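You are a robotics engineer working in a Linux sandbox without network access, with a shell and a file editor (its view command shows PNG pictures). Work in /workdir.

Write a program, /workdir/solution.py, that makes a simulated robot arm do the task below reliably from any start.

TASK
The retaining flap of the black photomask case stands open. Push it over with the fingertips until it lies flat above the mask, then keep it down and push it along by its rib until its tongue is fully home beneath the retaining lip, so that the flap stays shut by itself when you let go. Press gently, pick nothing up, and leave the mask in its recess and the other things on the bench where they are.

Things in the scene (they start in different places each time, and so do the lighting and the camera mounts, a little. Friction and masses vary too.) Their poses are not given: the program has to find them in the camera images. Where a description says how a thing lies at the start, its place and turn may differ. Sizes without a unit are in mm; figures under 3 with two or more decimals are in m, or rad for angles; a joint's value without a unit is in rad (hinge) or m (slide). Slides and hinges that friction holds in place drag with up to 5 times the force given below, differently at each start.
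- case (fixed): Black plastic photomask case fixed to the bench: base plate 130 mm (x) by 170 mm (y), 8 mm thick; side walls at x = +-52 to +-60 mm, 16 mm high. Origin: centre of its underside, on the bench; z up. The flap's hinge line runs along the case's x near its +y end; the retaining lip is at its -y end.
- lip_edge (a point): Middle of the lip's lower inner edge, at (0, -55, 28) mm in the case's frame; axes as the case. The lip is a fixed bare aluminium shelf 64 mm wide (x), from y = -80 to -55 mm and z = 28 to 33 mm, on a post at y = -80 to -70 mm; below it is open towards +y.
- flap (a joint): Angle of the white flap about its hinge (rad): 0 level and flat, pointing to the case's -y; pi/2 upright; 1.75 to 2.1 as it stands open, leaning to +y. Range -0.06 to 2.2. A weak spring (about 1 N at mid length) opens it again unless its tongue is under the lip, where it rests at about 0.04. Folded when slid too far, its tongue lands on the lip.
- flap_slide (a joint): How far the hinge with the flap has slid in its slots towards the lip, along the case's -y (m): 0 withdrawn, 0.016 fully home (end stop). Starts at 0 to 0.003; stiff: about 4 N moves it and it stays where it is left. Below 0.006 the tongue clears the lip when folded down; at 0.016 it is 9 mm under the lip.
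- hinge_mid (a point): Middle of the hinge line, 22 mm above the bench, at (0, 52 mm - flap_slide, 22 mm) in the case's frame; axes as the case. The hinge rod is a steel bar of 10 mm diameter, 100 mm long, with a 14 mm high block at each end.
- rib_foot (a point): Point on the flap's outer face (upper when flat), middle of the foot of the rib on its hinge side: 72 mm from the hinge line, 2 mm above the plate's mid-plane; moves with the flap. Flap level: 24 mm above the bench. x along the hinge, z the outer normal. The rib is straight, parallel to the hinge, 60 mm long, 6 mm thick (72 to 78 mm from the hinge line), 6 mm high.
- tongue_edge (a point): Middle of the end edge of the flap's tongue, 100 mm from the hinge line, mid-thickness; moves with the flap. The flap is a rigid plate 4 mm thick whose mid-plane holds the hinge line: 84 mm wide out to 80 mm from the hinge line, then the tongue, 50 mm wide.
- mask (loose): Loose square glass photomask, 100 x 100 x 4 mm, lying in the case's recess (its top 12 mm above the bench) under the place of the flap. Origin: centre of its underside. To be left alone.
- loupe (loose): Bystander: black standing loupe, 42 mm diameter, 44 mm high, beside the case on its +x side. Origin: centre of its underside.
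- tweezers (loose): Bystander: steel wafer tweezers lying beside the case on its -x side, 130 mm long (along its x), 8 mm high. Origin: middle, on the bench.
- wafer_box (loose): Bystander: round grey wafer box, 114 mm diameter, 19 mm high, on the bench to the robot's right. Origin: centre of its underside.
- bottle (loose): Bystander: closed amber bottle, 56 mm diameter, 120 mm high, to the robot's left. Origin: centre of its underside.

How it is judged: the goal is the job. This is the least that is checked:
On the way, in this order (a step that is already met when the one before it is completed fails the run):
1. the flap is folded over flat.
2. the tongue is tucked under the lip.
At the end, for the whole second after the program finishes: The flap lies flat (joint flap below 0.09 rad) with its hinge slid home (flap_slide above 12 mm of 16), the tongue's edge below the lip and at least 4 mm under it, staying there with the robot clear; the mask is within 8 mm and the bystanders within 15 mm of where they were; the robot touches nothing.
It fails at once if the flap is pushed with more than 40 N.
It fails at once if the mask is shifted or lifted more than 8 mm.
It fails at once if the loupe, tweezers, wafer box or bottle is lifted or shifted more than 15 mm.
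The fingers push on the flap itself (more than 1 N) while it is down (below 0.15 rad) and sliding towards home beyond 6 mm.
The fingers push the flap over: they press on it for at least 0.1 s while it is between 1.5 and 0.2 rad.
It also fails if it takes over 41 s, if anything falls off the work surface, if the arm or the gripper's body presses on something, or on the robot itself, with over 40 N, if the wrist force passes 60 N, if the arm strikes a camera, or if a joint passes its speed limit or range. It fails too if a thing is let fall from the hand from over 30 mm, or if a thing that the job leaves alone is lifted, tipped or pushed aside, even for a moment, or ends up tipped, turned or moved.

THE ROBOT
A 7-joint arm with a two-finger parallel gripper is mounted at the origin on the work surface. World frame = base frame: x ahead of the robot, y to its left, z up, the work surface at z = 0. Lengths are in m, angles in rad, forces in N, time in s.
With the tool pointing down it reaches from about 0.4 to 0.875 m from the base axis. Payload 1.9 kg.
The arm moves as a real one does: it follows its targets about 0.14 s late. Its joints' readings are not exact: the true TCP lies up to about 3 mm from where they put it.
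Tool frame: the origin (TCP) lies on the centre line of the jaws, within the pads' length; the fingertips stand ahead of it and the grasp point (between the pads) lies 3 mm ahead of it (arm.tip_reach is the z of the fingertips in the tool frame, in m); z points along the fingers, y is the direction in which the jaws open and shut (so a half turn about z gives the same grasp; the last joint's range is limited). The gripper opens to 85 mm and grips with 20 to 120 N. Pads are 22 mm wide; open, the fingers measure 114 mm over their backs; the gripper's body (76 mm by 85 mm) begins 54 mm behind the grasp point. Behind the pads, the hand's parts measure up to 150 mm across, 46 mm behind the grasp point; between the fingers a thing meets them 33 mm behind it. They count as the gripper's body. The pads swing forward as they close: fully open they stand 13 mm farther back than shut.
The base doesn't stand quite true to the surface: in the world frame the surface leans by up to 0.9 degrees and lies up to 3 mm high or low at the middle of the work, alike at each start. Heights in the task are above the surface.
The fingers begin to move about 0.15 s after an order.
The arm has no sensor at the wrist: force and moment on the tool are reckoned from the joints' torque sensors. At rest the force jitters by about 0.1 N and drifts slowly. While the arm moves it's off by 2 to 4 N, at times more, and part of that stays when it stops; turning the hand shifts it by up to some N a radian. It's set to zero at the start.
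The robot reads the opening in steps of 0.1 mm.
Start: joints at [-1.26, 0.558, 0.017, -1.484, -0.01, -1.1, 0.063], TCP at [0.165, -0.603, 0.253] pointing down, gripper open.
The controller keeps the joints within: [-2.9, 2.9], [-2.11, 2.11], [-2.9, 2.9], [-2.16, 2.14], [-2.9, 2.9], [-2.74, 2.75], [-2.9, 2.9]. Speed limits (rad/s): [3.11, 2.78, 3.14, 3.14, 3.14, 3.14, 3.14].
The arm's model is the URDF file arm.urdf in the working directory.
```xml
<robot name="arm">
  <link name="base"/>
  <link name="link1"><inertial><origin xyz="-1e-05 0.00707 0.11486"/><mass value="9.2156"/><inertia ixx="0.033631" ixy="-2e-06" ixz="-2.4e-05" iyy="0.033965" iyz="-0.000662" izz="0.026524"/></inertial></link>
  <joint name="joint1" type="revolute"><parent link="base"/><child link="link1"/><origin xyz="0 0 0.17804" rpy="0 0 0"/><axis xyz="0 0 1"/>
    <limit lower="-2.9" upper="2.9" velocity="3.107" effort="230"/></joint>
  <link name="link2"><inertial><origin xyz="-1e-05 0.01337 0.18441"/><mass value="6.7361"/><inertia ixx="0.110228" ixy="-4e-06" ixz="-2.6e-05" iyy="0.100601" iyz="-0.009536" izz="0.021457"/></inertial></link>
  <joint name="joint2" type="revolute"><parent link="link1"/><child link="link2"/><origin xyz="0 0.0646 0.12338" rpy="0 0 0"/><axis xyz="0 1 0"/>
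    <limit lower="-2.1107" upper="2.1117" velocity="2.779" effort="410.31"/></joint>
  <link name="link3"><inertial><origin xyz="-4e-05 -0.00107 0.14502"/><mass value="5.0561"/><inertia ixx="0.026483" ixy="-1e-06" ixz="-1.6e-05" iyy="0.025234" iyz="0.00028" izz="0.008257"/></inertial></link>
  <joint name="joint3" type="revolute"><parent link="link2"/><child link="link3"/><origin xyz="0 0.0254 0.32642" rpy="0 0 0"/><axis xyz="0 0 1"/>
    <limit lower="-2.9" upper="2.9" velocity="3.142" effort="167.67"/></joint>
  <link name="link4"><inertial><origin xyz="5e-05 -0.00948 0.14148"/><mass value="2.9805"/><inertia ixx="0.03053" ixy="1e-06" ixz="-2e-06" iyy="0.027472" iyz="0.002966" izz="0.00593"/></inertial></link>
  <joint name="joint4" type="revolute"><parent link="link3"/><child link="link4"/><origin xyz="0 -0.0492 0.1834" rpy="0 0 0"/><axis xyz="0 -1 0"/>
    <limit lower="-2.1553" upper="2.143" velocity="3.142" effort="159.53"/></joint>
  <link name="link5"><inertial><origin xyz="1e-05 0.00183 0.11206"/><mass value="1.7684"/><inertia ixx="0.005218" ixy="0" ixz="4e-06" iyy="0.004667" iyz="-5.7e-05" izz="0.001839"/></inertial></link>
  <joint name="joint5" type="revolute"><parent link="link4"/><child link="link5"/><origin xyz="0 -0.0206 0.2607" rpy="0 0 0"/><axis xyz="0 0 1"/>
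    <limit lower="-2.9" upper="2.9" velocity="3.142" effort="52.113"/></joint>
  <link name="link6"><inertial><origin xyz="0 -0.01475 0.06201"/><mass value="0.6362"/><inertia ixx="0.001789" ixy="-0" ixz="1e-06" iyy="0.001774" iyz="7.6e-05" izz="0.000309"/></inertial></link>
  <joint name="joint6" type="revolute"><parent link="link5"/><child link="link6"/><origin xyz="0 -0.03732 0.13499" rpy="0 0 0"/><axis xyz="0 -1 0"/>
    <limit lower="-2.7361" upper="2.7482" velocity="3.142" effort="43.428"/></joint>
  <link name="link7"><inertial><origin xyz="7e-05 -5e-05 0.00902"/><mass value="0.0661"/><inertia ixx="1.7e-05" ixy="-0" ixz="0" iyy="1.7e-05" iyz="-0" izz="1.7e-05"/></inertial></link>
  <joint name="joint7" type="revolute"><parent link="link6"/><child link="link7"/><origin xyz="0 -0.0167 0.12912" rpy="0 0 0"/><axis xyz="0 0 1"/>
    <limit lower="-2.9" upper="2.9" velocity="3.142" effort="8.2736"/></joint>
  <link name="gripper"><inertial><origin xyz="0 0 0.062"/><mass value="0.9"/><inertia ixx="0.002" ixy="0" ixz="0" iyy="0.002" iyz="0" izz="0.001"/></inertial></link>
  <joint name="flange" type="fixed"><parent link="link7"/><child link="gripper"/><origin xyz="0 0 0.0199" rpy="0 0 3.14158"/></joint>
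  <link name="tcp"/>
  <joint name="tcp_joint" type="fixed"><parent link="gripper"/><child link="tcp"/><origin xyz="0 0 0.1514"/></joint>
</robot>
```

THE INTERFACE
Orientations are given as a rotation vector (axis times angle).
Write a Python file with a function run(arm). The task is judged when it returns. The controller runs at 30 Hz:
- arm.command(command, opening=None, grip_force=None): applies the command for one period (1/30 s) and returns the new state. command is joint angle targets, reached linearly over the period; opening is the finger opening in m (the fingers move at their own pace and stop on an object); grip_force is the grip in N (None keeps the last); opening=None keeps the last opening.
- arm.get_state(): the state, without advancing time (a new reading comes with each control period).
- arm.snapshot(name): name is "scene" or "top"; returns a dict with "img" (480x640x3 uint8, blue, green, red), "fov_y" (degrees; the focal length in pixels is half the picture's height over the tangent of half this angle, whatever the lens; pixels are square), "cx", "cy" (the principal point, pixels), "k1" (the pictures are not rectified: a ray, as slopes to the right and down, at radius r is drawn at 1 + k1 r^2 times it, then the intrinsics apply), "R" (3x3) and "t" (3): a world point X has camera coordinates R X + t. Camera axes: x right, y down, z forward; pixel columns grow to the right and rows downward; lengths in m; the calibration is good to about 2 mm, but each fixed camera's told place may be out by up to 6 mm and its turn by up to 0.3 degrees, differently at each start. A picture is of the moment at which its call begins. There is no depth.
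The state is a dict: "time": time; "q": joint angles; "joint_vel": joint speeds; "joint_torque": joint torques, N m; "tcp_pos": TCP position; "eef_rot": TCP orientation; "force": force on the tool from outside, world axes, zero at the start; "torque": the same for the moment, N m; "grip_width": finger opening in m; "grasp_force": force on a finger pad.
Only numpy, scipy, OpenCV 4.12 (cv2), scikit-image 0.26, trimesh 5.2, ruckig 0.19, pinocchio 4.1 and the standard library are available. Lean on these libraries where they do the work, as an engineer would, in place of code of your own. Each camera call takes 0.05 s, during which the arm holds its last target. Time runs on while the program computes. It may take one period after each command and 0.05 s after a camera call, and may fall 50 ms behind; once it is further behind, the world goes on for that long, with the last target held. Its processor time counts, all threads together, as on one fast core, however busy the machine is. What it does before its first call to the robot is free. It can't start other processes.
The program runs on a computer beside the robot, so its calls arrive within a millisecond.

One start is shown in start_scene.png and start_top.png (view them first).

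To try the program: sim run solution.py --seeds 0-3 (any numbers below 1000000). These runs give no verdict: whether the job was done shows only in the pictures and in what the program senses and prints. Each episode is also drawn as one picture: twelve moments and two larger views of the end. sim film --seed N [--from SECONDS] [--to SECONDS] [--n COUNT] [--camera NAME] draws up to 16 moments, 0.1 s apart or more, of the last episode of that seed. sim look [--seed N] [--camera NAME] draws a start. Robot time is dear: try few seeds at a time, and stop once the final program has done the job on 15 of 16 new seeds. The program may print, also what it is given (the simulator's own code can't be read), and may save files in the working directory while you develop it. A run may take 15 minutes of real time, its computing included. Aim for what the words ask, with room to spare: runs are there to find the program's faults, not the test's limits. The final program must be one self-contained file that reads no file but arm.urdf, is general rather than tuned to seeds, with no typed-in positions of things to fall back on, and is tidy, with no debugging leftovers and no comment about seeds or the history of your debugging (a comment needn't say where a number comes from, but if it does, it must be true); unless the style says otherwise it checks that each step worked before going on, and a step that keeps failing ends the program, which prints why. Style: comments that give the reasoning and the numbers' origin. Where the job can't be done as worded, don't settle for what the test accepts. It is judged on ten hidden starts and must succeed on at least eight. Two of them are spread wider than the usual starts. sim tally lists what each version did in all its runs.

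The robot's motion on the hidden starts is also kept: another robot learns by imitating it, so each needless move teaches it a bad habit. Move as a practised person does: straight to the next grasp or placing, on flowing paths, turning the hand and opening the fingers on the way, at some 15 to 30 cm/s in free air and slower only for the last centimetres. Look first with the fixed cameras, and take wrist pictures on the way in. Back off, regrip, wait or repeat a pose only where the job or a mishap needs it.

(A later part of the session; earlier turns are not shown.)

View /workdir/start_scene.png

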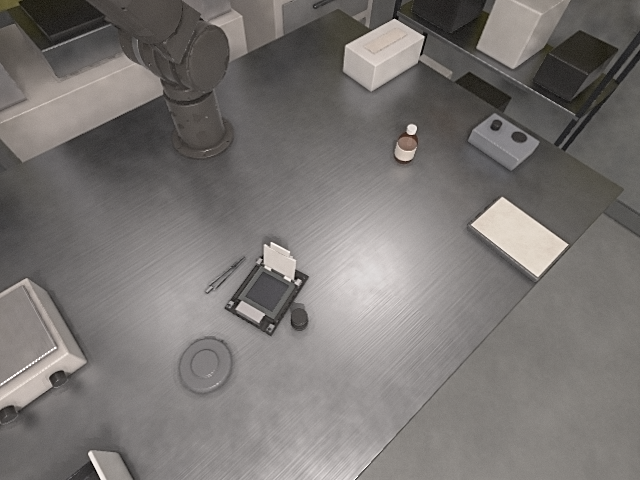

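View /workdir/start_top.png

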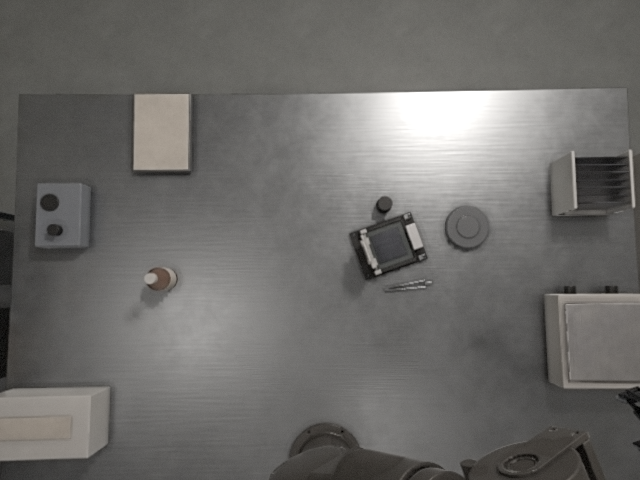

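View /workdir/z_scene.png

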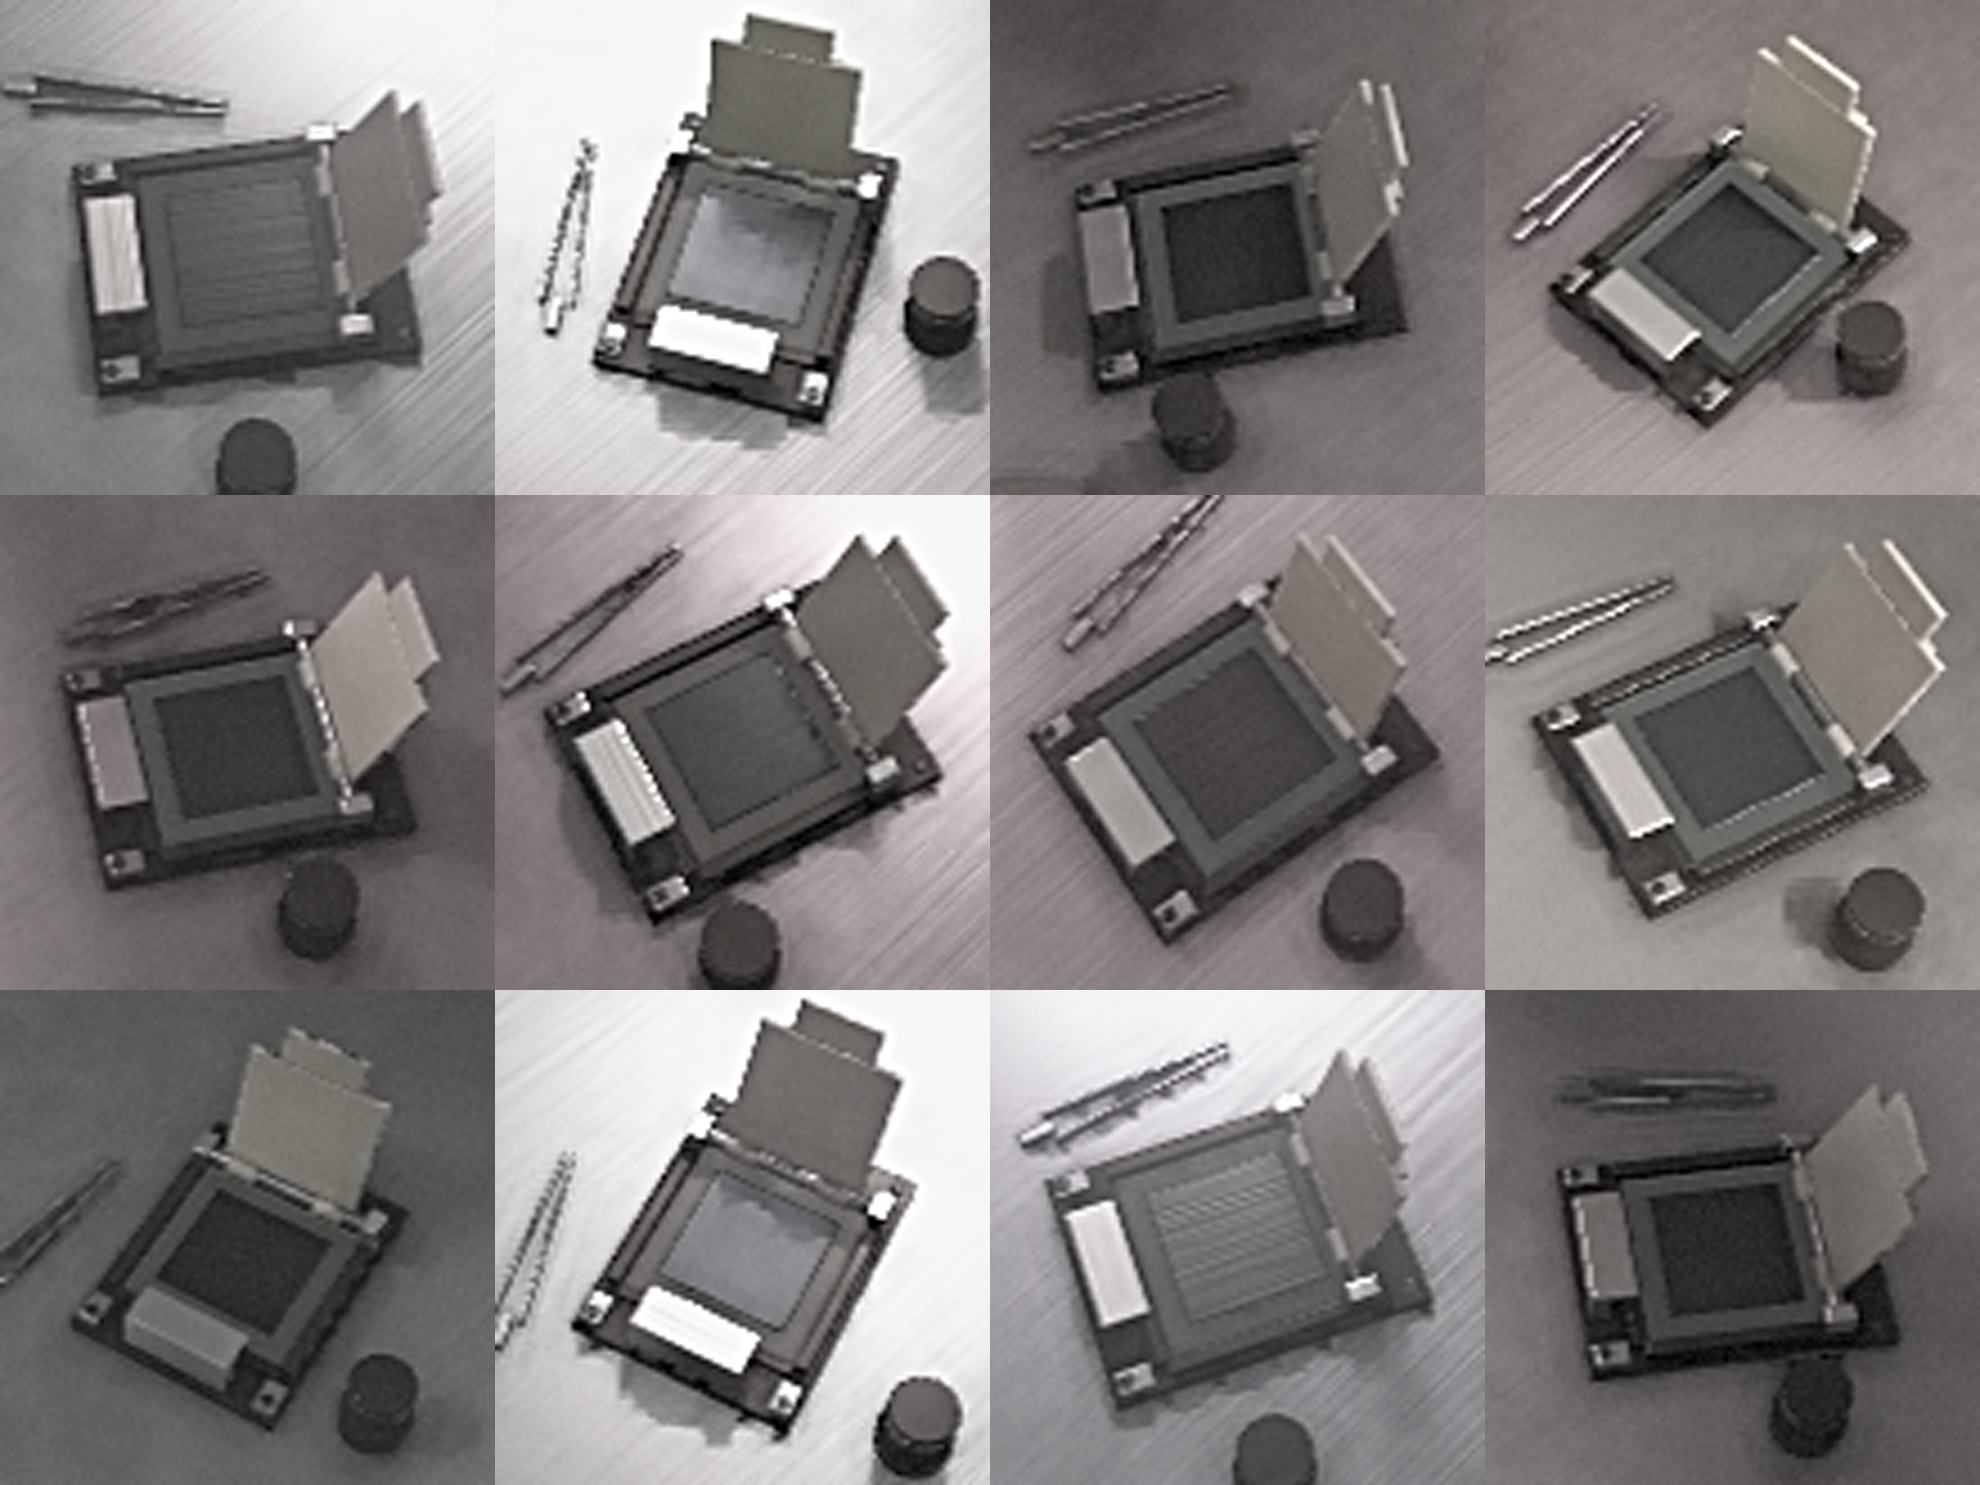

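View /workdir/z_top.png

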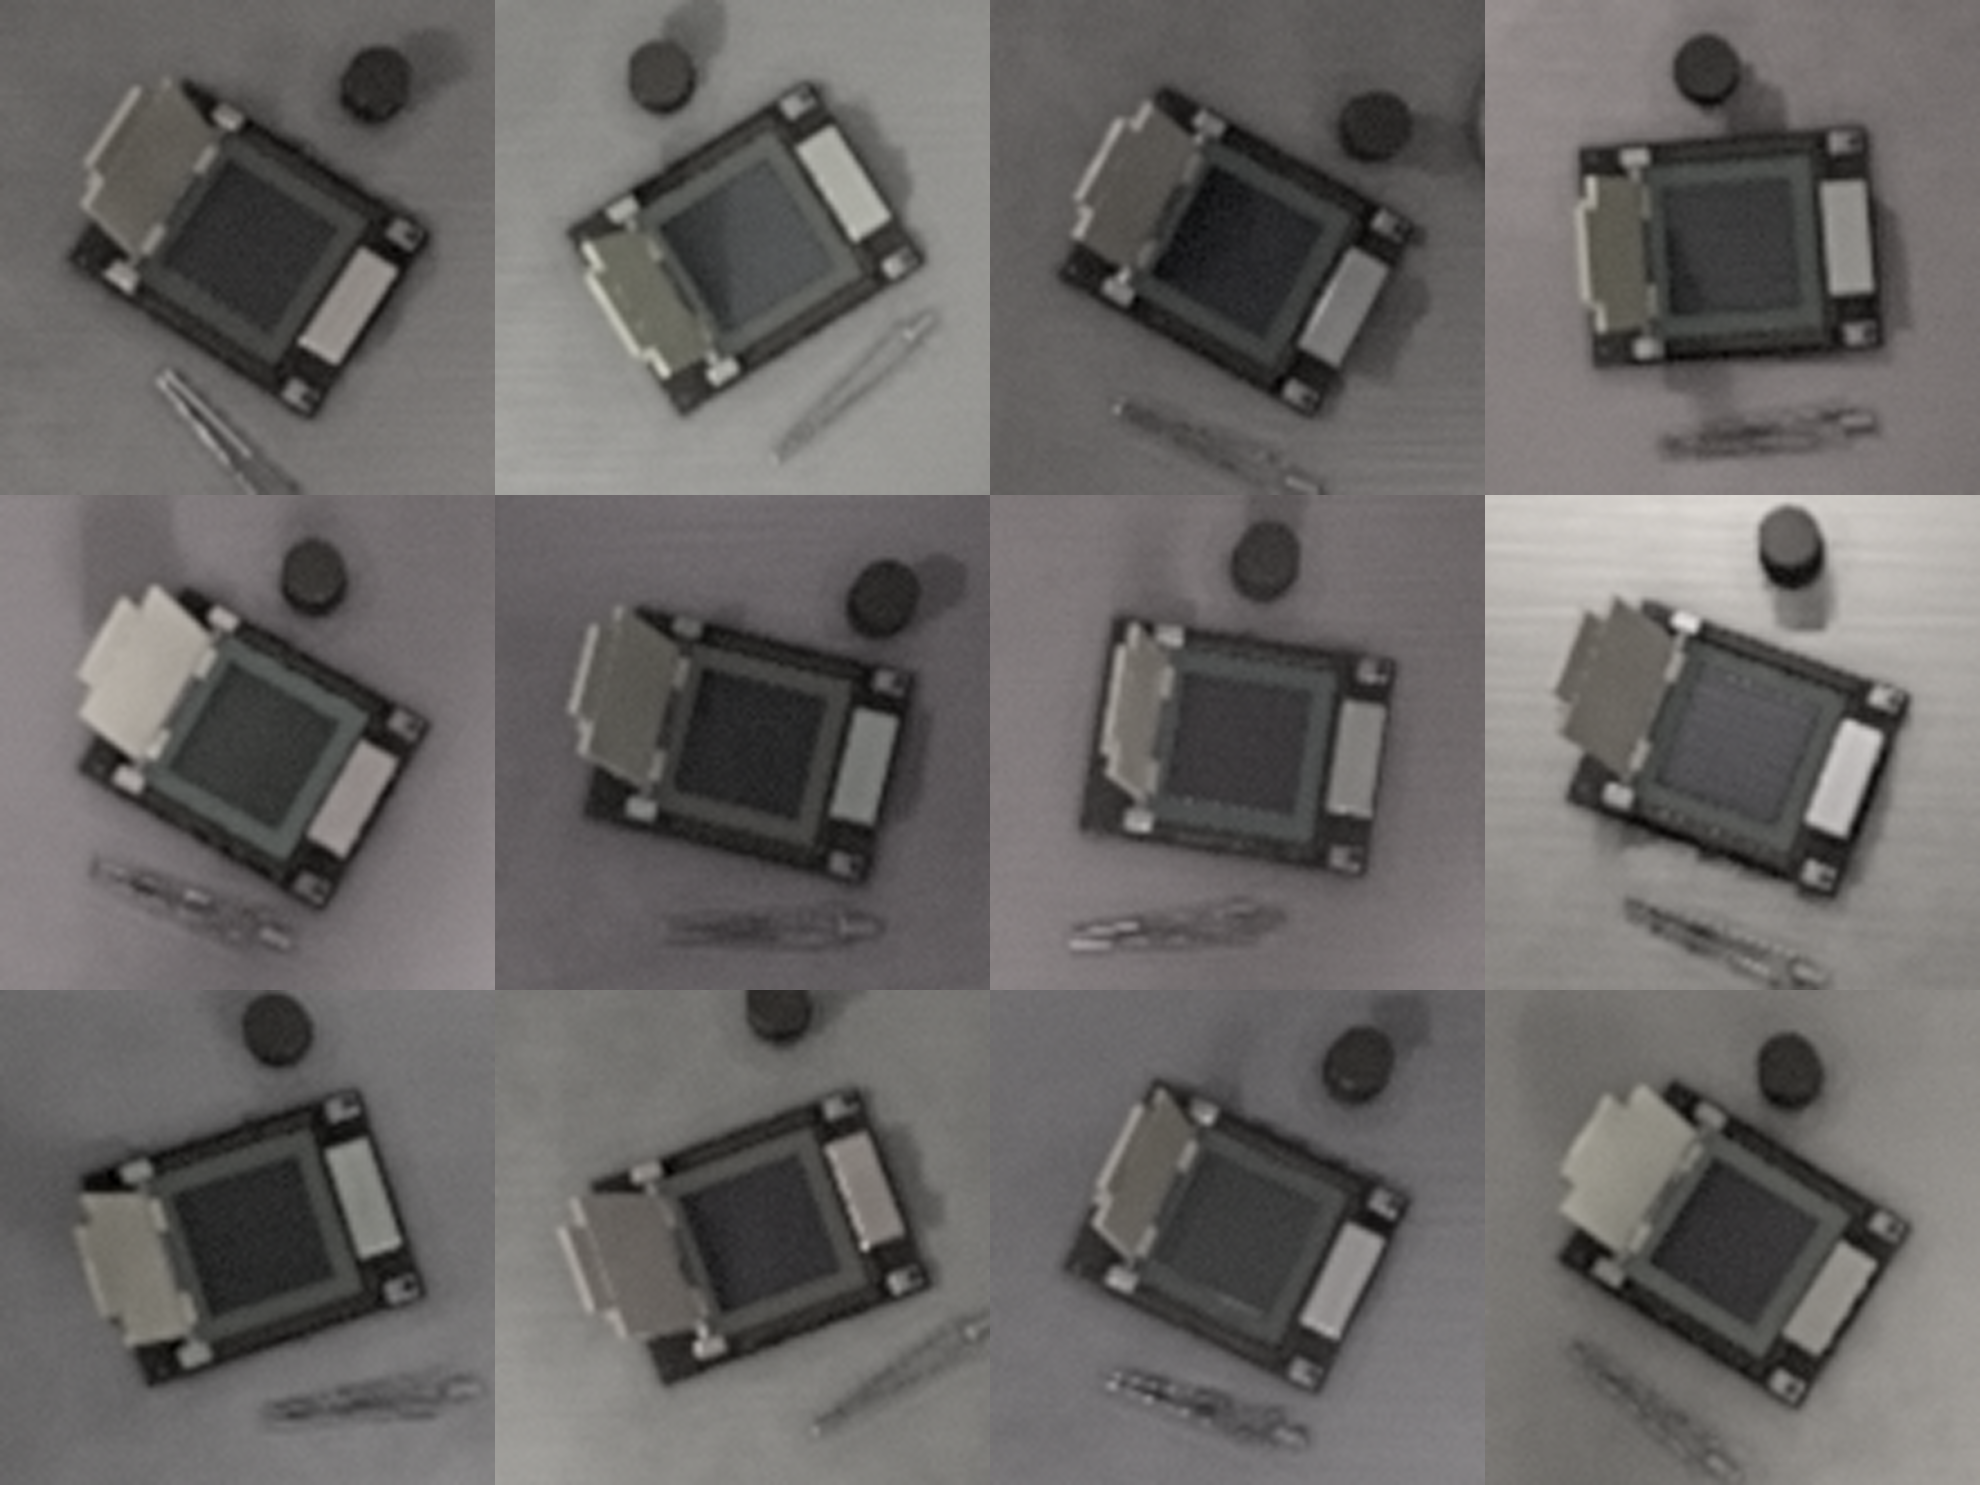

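```bash
cd /workdir; cat > vis.py <<'E'
import cv2
import numpy as np
from scipy.ndimage import map_coordinates
from scipy.optimize import minimize
from scipy.spatial.transform import Rotation

# ---- The case, in its own frame (m, rad); all from the task's description.
PLATE_X, PLATE_Y, PLATE_Z = 0.065, 0.085, 0.008   # half width, half length, thickness
LIP_X, LIP_Y0, LIP_Y1, LIP_TOP = 0.032, -0.080, -0.055, 0.033
HINGE_Y, HINGE_Z = 0.052, 0.022
FLAP_X, FLAP_R, TONGUE_X, TONGUE_R, FLAP_SKIN = 0.042, 0.080, 0.025, 0.100, 0.002
RIB_R = 0.072
SLIDE_HOME, SLIDE_CLEAR = 0.016, 0.006


class Failure(Exception):
    """A step did not work; the message says why."""


class Case:
    """The case's pose. Its tilt (under 0.9 degrees) is ignored; heights are found by touch."""

    def __init__(self, x, y, yaw):
        self.pose = np.array([x, y, yaw])
        self.origin = np.array([x, y, 0.0])
        c, s = np.cos(yaw), np.sin(yaw)
        self.R = np.array([[c, -s, 0], [s, c, 0], [0, 0, 1]])

    def to_world(self, p):
        return np.asarray(p) @ self.R.T + self.origin

    def to_case(self, p):
        return (np.asarray(p) - self.origin) @ self.R


class View:
    """One picture. Log brightness is used, so that contrast doesn't depend on the lighting."""

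    def __init__(self, shot):
        self.shot = shot
        self.focal = shot["img"].shape[0] / 2 / np.tan(np.radians(shot["fov_y"]) / 2)
        self.eye = -shot["R"].T @ shot["t"]
        colour = np.log(shot["img"].astype(np.float32) + 10)
        self.colour = cv2.GaussianBlur(colour, (0, 0), 0.6)
        self.grey = self.colour.mean(axis=2)

    def project(self, points):
        s = self.shot
        cam = points @ s["R"].T + s["t"]
        ray = cam[..., :2] / cam[..., 2:]
        ray = ray * (1 + s["k1"] * (ray ** 2).sum(-1, keepdims=True))
        return self.focal * ray + [s["cx"], s["cy"]]

    def step_across(self, starts, ends, count=10):
        """Brightness to the right of each world segment less that to its left (seen from above),
        one pixel to either side, at `count` places along it."""
        a, b = self.project(starts), self.project(ends)
        along = b - a
        right = along[..., ::-1] * [-1, 1] / np.linalg.norm(along, axis=-1, keepdims=True)
        at = a[..., None, :] + np.linspace(0, 1, count)[:, None] * along[..., None, :]
        px = np.stack([at + right[..., None, :], at - right[..., None, :]])
        value = map_coordinates(self.grey, [px[..., 1], px[..., 0]], order=1, mode="nearest")
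        return value[0] - value[1]


def search_case(view):
    """Rough pose: correlate a plan view of the bench with a sketch of the case, at every turn."""
    cell, half = 0.004, 30
    xs, ys = np.arange(0.15, 1.0, cell), np.arange(-0.6, 0.6, cell)   # the arm's reach in front of it
    grid = np.stack([*np.meshgrid(xs, ys), np.full((len(ys), len(xs)), 2 * PLATE_Z)], -1)
    plan = cv2.remap(view.grey, view.project(grid).astype(np.float32), None, cv2.INTER_LINEAR,
                     borderMode=cv2.BORDER_REPLICATE)
    plan = cv2.GaussianBlur(plan, (0, 0), 0.8) - cv2.GaussianBlur(plan, (0, 0), 5)
    u, v = np.meshgrid(*[np.arange(-half, half + 1) * cell] * 2)
    best = (-1, None)
    for yaw in np.radians(np.arange(-180, 180, 6)):
        x, y = np.cos(yaw) * u + np.sin(yaw) * v, np.cos(yaw) * v - np.sin(yaw) * u
        sketch = np.zeros_like(u, np.float32)
        sketch[(abs(x) < PLATE_X) & (abs(y) < PLATE_Y)] = -1
        sketch[(abs(x) < 0.05) & (abs(y) < 0.05)] = -0.6              # the mask: a little lighter
        sketch[(abs(x) < LIP_X) & (y > LIP_Y0) & (y < LIP_Y1)] = 0.5
        sketch[(abs(x) < FLAP_X) & (y > HINGE_Y) & (y < PLATE_Y)] = 0  # the flap: as grey as the bench
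        sketch = cv2.GaussianBlur(sketch, (0, 0), 0.8) - cv2.GaussianBlur(sketch, (0, 0), 5)
        _, score, _, (i, j) = cv2.minMaxLoc(cv2.matchTemplate(plan, sketch, cv2.TM_CCOEFF_NORMED))
        if score > best[0]:
            best = (score, Case(xs[i + half], ys[j + half], yaw))
    return best


def case_contrast(view, case):
    """How well the plate's and the lip's outlines fit the picture (0 not at all, 1 perfectly)."""
    eye = case.to_case(view.eye)
    X, Y, L = PLATE_X, PLATE_Y, LIP_X
    # The plate's outline is its lower edge on sides that face the camera, else its upper edge.
    zr, zl, zf, zb = (0 if faces else PLATE_Z for faces in (eye[0] > X, eye[0] < -X, eye[1] < -Y, eye[1] > Y))
    # Each segment has the darker side on its left. The middles of the plate's ends are left out:
    # the lip and the flap hide them.
    edges = np.array([
        [(X, -Y, zr), (X, 0, zr)], [(X, 0, zr), (X, Y, zr)],
        [(-X, Y, zl), (-X, 0, zl)], [(-X, 0, zl), (-X, -Y, zl)],
        [(-X, -Y, zf), (-L, -Y, zf)], [(L, -Y, zf), (X, -Y, zf)],
        [(X, Y, zb), (FLAP_X, Y, zb)], [(-FLAP_X, Y, zb), (-X, Y, zb)],
        [(L, LIP_Y0, LIP_TOP), (-L, LIP_Y0, LIP_TOP)], [(-L, LIP_Y1, LIP_TOP), (L, LIP_Y1, LIP_TOP)],
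        [(-L, LIP_Y0, LIP_TOP), (-L, LIP_Y1, LIP_TOP)], [(L, LIP_Y1, LIP_TOP), (L, LIP_Y0, LIP_TOP)]])
    world = case.to_world(edges)
    return np.tanh(view.step_across(world[:, 0], world[:, 1]) / 0.6).mean()


def fit_case(view, guess, spread):
    """The best-fitting pose in this one view, within `spread` of the guess, and its contrast."""
    def cost(pose):
        return -case_contrast(view, Case(*pose))
    offsets = np.arange(-spread, spread + 1e-6, 0.003)
    start = min((guess.pose + [dx, dy, 0] for dx in offsets for dy in offsets), key=cost)
    simplex = start + np.vstack([np.zeros(3), np.diag([0.002, 0.002, 0.04])])
    fit = minimize(cost, start, method="Nelder-Mead",
                   options=dict(initial_simplex=simplex, xatol=2e-4, fatol=1e-3))
    return Case(*fit.x), -fit.fun


def flap_point(x, radius, angle, slide, lift=0.0):
    """Point of the flap, `radius` from the hinge and `lift` off its mid-plane, in the case's frame."""
    return np.stack(np.broadcast_arrays(
        x, HINGE_Y - slide - radius * np.cos(angle) + lift * np.sin(angle),
        HINGE_Z + radius * np.sin(angle) + lift * np.cos(angle)), -1)


def flap_contrast(view, case, angles, slides):
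    """How well the flap's outline fits, for each angle (rows) and slide (columns).
    The flap may be lighter or darker than what is behind it, so either sign counts."""
    F, T = FLAP_X, TONGUE_X
    outline = np.array([
        [(F, 0.010), (F, 0.045)], [(F, 0.045), (F, FLAP_R)], [(F, FLAP_R), (T, FLAP_R)],
        [(T, FLAP_R), (T, TONGUE_R)], [(T, TONGUE_R), (0, TONGUE_R)]])
    outline = np.concatenate([outline, outline * [-1, 1]])
    world = case.to_world(flap_point(outline[..., 0], outline[..., 1],
                                     angles[:, None, None, None], slides[None, :, None, None]))
    step = view.step_across(world[..., 0, :], world[..., 1, :], count=6)
    return abs(np.tanh(step / 0.3).mean(-1)).mean(-1)
E
cat > tv.py <<'E'
from vis import *
import pickle,time,sys,glob
cv2.setNumThreads(1)
ims={'top':[],'scene':[]}
for s in range(12):
    d=pickle.load(open(f'd/{s}.pkl','rb'))[0]
    t=time.process_time()
    V={n:View(d[n]) for n in d}
    sc,c=search_case(V['top']);t1=time.process_time()
    ct,a=fit_case(V['top'],c,0.006); cs,b=fit_case(V['scene'],ct,0.018);t2=time.process_time()
    an=np.arange(0,2.21,.02);sl=np.array([.0015])
    ft=flap_contrast(V['top'],ct,an,sl)[:,0];fs=flap_contrast(V['scene'],cs,an,sl)[:,0]
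    th=an[(ft+fs).argmax()]
    print(s,round(sc,2),ct.pose.round(3),round(a,2),round(b,2),((cs.pose-ct.pose)*1000).round(1),'flap',an[ft.argmax()].round(2),an[fs.argmax()].round(2),th.round(2),(ft+fs).max().round(2),'t',round(t1-t,2),round(t2-t1,2),round(time.process_time()-t2,2))
    for n,c in(('top',ct),('scene',cs)):
        u,v=V[n].project(c.to_world([0,0.01,0.03])).astype(int)
        im=cv2.resize(d[n]['img'][v-55:v+55,u-55:u+55],None,fx=4,fy=4,interpolation=cv2.INTER_CUBIC)
        P=[[(.065,.085,.004),(.065,-.085,.004),(-.065,-.085,.004),(-.065,.085,.004)],[(.032,-.08,.033),(.032,-.055,.033),(-.032,-.055,.033),(-.032,-.08,.033)],flap_point(np.array([.042,.042,.025,.025,-.025,-.025,-.042,-.042]),np.array([0,.08,.08,.1,.1,.08,.08,0]),th,.0015)]
        for p in P:
            px=(V[n].project(c.to_world(p))-[u-55,v-55]+.5)*4-.5
            cv2.polylines(im,[np.round(px).astype(np.int32)],True,(0,0,255),1)
        ims[n].append(im)
print(V['top'].eye,V['scene'].eye)
L=ims['top'][:8]+ims['scene'][:8]
cv2.imwrite('o.png',np.vstack([np.hstack(L[i:i+4]) for i in range(0,16,4)]))
E
python3 tv.py
```

View /workdir/o.png

```text
0 0.7 [ 0.618 -0.073 -0.592] 0.65 0.64 [-11.4   1.1   8. ] flap 1.36 2.0 1.98 1.09 t 0.13 0.05 0.0
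1 0.73 [ 0.499 -0.01   0.541] 0.61 0.82 [ 5.3 -9.2 -1.8] flap 1.86 0.98 1.86 1.56 t 0.12 0.04 0.0
2 0.67 [ 0.446 -0.137 -0.496] 0.61 0.57 [-8.4  5.3  3.4] flap 2.02 0.0 2.02 1.28 t 0.12 0.06 0.0
3 0.69 [ 0.448 -0.025  0.094] 0.65 0.63 [-1.   3.8 17.8] flap 1.84 0.02 1.84 1.23 t 0.15 0.07 0.0
4 0.7 [ 0.596  0.025 -0.514] 0.66 0.57 [-2.5  3.6 13.8] flap 2.02 2.02 2.02 1.51 t 0.13 0.06 0.0
5 0.64 [ 0.632 -0.081 -0.267] 0.61 0.76 [-0.6 -0.1  7.6] flap 1.44 2.08 2.06 1.31 t 0.14 0.06 0.0
6 0.61 [ 0.646 -0.124 -0.155] 0.54 0.66 [1.  4.9 6.5] flap 1.86 1.28 1.86 1.04 t 0.13 0.05 0.0
7 0.66 [ 0.665  0.083 -0.327] 0.71 0.63 [-2.5  4.5  6.3] flap 1.36 1.12 1.96 1.13 t 0.12 0.05 0.0
8 0.71 [0.516 0.093 0.336] 0.68 0.57 [ 5.6 -0.9 10.3] flap 1.92 0.94 1.92 1.36 t 0.12 0.05 0.0
9 0.72 [0.609 0.06  0.324] 0.64 0.82 [-12.4   2.5  12.2] flap 1.4 2.08 2.06 1.43 t 0.14 0.07 0.0
10 0.71 [ 0.622 -0.097 -0.432] 0.57 0.63 [1.3 5.8 4.6] flap 1.88 1.84 1.82 1.09 t 0.14 0.06 0.0
11 0.67 [ 0.587  0.077 -0.565] 0.68 0.66 [ 1.  -1.9  8. ] flap 1.98 1.96 1.96 1.32 t 0.14 0.07 0.0
[ 0.40950729 -0.02071905  1.26298542] [ 0.87171199 -0.3041363   0.87527764]
```

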